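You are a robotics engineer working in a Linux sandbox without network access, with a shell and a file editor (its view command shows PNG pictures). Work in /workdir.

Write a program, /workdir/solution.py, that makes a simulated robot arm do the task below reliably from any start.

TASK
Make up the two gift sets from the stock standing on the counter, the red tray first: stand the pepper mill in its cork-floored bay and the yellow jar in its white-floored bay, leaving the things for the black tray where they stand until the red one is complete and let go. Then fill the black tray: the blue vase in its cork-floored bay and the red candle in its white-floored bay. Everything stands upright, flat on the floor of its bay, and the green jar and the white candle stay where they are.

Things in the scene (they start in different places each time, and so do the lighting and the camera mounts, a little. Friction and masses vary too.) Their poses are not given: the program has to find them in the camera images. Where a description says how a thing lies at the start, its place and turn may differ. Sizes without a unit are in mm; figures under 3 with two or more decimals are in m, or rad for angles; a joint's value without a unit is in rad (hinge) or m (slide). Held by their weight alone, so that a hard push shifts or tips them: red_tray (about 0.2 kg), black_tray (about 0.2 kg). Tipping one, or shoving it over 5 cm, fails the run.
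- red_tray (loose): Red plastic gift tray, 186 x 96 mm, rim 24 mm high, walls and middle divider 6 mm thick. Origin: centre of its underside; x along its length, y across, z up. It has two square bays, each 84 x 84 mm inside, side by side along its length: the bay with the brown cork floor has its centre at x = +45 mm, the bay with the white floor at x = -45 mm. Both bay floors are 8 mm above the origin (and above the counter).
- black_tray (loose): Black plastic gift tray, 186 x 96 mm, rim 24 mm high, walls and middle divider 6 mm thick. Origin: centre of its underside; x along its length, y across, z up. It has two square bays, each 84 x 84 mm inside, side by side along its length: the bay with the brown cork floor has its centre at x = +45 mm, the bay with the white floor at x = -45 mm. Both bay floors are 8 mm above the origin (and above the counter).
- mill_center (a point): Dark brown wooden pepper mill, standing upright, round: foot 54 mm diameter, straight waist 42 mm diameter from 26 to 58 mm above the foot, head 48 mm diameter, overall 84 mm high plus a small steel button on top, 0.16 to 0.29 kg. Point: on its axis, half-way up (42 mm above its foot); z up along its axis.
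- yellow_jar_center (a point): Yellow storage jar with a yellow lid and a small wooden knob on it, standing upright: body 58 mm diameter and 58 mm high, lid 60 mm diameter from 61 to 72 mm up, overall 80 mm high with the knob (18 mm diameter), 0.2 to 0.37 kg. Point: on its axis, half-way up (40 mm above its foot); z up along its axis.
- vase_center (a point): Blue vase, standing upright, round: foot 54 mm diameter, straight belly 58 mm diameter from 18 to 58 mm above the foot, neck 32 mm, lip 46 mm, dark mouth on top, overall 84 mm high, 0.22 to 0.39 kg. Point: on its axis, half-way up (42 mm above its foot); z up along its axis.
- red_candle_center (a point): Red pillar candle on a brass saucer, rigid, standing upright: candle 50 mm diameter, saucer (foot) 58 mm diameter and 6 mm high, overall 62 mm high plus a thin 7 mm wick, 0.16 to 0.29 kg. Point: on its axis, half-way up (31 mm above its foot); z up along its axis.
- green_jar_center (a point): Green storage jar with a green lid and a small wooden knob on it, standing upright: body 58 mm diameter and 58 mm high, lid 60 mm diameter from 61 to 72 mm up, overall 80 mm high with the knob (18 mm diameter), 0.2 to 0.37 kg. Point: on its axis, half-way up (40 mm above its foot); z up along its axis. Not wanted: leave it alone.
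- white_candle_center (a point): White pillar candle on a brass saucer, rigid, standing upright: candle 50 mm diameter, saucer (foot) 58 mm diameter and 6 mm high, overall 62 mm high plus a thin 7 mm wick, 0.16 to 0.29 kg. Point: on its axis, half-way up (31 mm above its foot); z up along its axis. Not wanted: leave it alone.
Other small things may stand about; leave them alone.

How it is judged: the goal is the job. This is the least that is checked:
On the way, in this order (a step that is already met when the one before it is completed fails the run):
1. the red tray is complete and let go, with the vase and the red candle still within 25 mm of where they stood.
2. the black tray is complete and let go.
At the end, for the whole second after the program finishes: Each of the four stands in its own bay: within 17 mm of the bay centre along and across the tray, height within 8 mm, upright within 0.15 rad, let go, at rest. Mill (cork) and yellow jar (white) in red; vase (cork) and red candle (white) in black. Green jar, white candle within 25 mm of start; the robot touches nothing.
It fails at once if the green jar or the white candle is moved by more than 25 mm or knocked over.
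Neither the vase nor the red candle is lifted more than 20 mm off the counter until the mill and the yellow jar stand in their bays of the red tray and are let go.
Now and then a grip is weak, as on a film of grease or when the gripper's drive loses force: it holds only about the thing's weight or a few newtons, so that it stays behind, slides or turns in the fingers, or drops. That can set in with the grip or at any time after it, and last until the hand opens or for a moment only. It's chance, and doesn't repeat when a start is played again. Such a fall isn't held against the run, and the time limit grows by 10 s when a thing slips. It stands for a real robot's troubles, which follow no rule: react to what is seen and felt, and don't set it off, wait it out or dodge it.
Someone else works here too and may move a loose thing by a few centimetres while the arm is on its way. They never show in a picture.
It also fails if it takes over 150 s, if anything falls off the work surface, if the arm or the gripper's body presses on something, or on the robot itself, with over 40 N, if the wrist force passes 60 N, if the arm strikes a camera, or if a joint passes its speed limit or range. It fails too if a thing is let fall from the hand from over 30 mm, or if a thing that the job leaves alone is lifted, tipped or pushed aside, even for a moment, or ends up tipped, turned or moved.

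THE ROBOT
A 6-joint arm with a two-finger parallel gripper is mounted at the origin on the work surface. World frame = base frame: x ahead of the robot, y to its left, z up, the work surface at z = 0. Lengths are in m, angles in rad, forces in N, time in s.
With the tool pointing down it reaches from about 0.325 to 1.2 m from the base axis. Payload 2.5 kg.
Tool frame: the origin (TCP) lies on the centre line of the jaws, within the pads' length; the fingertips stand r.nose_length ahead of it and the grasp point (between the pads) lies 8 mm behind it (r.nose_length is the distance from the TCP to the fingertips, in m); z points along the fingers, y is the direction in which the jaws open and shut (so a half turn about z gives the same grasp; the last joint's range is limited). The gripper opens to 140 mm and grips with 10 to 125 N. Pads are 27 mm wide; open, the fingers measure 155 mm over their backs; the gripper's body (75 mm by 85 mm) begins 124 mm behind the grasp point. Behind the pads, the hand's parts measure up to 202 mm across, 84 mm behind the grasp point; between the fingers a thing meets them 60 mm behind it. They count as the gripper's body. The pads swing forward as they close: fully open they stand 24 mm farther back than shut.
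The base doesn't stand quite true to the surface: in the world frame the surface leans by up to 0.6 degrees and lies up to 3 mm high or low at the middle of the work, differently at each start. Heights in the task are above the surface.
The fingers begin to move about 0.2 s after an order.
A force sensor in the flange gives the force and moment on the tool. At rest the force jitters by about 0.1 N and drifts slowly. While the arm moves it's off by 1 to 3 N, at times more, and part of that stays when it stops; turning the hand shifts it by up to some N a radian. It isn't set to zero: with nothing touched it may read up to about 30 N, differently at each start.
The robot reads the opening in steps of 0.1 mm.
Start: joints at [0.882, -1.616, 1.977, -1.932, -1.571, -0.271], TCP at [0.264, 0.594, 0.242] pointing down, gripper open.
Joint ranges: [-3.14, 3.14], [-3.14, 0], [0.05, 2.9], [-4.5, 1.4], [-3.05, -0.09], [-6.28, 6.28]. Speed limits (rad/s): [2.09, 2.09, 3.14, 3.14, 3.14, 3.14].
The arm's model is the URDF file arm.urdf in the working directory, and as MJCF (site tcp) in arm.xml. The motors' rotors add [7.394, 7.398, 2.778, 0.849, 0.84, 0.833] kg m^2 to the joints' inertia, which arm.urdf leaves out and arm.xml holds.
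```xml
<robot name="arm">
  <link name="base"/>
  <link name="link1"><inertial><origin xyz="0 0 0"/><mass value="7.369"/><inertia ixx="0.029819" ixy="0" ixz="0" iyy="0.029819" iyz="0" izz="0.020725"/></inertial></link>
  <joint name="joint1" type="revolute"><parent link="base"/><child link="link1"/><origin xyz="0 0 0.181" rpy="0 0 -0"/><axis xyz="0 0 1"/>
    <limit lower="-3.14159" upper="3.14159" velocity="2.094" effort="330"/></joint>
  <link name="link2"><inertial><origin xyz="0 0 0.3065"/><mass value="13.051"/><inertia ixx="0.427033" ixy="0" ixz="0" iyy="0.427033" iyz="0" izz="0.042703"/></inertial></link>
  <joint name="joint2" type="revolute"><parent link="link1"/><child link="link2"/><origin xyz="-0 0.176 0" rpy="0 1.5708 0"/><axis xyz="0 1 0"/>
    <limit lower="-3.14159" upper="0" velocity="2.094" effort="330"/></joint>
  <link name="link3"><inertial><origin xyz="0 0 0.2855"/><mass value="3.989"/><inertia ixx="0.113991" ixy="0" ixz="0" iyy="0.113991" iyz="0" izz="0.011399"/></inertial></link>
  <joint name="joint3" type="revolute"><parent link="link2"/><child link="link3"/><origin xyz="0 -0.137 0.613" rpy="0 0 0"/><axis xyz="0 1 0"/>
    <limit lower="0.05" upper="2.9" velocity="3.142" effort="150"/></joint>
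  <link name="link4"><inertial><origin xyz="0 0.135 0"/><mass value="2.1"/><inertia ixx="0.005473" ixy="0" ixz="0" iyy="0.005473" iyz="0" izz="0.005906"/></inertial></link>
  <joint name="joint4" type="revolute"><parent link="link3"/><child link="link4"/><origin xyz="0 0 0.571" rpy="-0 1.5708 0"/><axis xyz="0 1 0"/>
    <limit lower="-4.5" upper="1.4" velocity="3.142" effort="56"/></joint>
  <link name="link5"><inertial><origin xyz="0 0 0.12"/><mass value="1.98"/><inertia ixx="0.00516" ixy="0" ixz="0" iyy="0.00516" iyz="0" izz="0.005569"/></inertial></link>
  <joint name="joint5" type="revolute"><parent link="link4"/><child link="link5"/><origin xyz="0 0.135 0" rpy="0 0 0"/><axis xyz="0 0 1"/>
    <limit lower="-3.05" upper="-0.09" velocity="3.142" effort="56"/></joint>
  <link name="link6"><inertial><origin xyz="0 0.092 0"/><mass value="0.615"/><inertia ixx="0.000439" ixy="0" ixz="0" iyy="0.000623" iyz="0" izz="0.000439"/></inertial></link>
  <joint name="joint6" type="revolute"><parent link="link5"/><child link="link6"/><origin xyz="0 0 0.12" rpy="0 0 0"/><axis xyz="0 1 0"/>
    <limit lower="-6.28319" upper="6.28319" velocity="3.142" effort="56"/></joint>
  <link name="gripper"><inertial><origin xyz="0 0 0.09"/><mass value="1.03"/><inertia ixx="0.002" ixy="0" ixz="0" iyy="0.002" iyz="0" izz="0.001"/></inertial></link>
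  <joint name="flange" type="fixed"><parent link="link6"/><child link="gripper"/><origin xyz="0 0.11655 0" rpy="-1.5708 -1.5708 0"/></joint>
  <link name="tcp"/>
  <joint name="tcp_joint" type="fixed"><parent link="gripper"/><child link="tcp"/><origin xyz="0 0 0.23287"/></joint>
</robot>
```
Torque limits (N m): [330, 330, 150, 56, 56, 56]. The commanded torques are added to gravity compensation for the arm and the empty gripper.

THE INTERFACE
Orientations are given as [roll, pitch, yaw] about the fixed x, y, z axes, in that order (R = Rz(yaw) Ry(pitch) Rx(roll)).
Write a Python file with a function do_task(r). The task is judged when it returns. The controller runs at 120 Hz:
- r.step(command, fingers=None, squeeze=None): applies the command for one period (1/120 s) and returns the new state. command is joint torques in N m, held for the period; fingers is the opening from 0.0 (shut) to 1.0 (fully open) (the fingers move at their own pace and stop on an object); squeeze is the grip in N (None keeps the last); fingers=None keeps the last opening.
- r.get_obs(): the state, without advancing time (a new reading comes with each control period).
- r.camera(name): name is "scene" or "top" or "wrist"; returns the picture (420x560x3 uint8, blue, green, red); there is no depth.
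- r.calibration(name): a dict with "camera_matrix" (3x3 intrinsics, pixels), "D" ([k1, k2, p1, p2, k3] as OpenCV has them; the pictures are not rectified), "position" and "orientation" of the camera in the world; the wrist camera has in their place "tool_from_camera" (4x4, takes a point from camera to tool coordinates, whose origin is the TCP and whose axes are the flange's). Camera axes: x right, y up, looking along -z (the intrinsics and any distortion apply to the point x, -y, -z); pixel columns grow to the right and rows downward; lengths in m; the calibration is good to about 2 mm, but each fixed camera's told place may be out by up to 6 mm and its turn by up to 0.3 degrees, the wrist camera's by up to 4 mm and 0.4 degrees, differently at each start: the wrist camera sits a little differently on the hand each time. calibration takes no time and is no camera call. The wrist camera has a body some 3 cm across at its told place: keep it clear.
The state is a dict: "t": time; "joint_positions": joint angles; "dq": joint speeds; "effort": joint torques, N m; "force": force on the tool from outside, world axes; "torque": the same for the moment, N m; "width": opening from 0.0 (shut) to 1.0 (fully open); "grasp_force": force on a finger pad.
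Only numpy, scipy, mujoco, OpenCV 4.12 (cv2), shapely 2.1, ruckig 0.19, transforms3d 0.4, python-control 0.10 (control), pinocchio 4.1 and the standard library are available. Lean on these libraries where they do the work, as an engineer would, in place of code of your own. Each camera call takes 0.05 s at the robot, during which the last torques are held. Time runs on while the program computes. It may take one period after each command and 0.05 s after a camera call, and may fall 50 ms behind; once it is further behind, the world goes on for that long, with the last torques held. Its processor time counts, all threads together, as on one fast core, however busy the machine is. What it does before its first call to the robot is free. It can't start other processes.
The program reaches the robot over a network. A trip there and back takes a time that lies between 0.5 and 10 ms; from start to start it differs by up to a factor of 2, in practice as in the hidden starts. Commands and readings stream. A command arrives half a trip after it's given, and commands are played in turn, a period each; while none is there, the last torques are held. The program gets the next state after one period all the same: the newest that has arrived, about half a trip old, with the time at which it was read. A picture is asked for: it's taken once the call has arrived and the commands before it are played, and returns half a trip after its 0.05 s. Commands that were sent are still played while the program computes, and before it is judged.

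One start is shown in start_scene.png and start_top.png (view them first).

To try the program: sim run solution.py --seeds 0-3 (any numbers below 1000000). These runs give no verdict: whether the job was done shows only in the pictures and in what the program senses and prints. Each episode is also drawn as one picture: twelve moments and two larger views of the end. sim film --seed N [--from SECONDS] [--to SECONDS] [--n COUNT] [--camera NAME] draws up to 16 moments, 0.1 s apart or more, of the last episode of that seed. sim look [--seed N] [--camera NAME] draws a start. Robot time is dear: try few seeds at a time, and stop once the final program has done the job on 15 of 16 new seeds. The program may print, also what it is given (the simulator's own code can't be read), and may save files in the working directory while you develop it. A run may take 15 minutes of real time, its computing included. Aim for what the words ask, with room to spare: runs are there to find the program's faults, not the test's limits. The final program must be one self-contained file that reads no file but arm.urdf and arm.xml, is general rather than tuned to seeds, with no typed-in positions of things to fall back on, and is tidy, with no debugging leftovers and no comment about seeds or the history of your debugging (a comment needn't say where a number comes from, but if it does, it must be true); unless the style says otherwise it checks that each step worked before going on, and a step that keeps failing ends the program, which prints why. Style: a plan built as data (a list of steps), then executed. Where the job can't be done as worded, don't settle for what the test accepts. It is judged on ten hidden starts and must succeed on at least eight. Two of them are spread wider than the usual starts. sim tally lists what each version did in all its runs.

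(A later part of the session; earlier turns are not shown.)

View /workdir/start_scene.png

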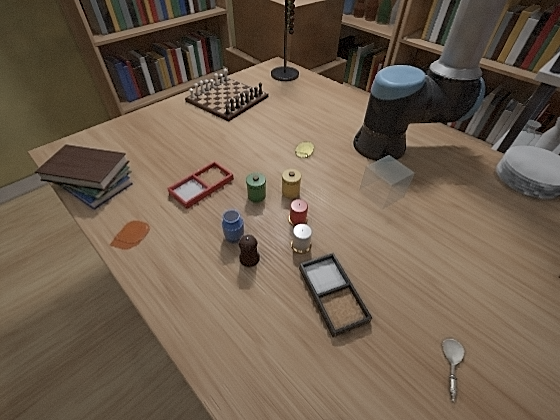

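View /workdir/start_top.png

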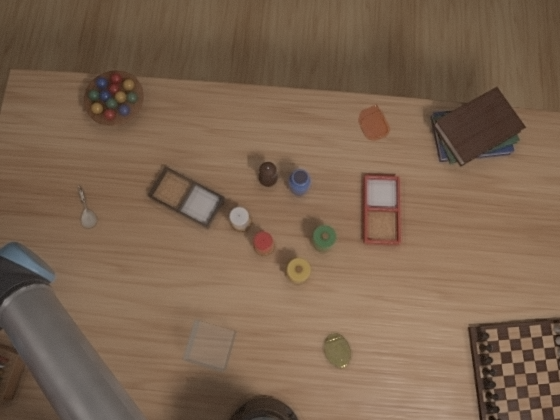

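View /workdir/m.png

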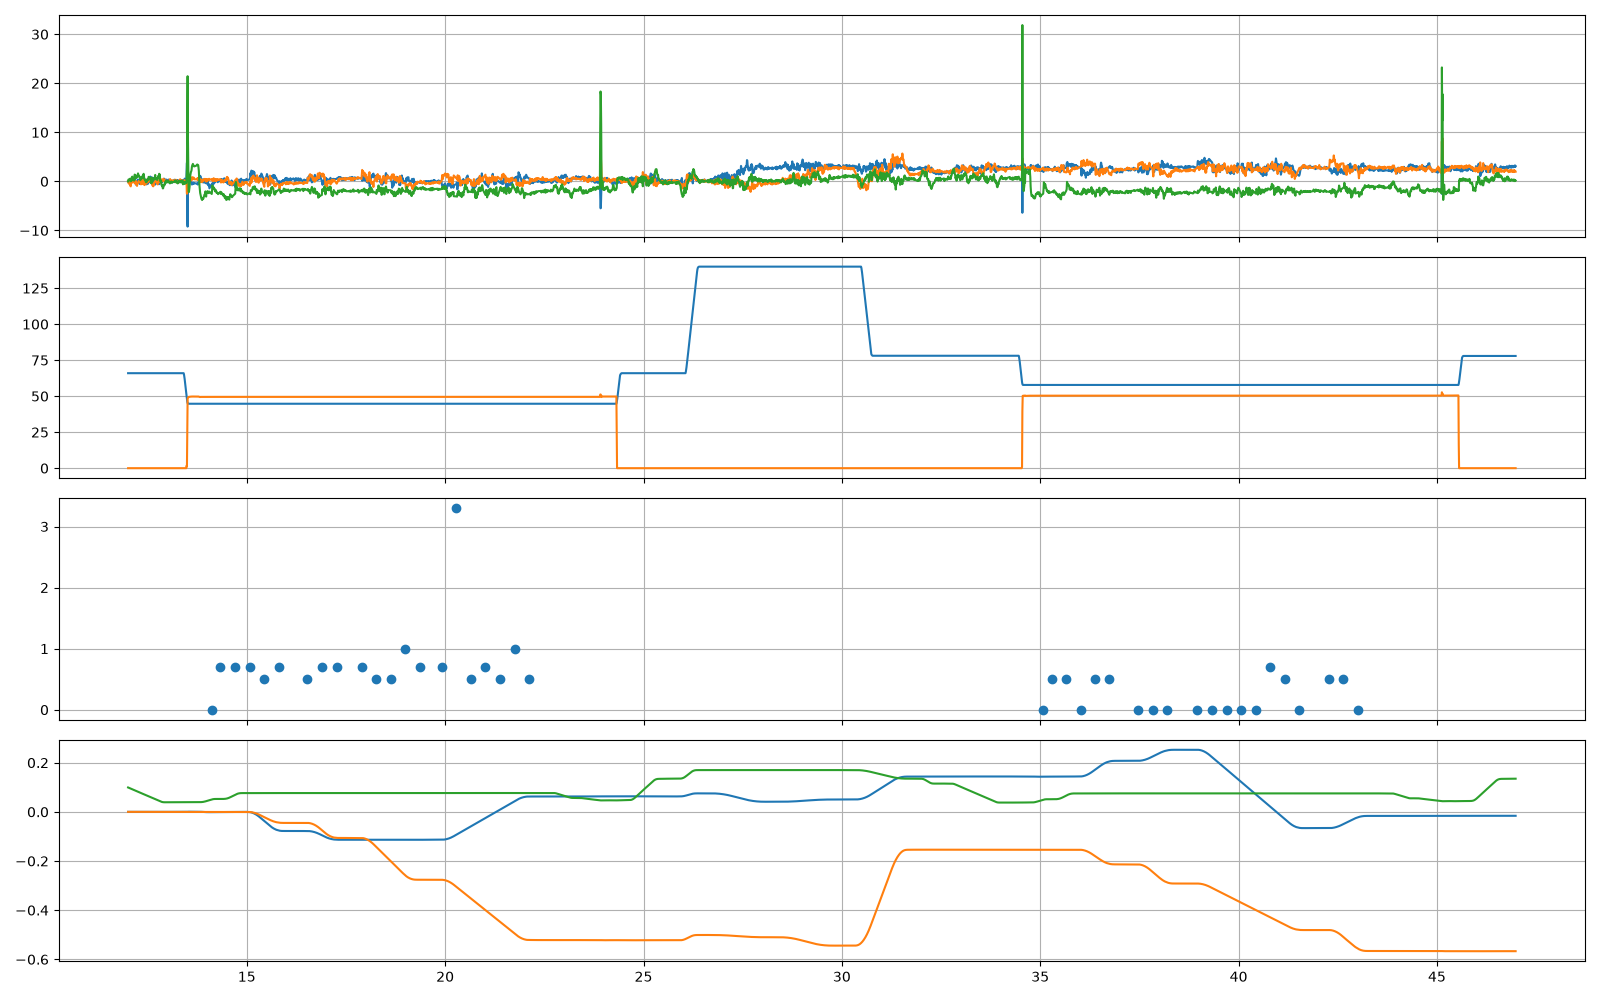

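```bash
cd /workdir; cat > dev/t5.py <<'EOF'
exec(open('dev/t4.py').read().split("out=[]")[0])
out=[]
for i in (6,0,3,4):
    cal,t,sc=S[i]; top=fixed(cal,'top',t); a,b,v=top.features
    g=lambda x:cv2.applyColorMap(np.clip(x*127+127,0,255).astype(np.uint8),cv2.COLORMAP_JET)
    out+=[t,ev(top,'red'),ev(top,'black'),g((b-a)/.2)]
mont(out)
EOF
python3 dev/t5.py
```

View /workdir/m.png

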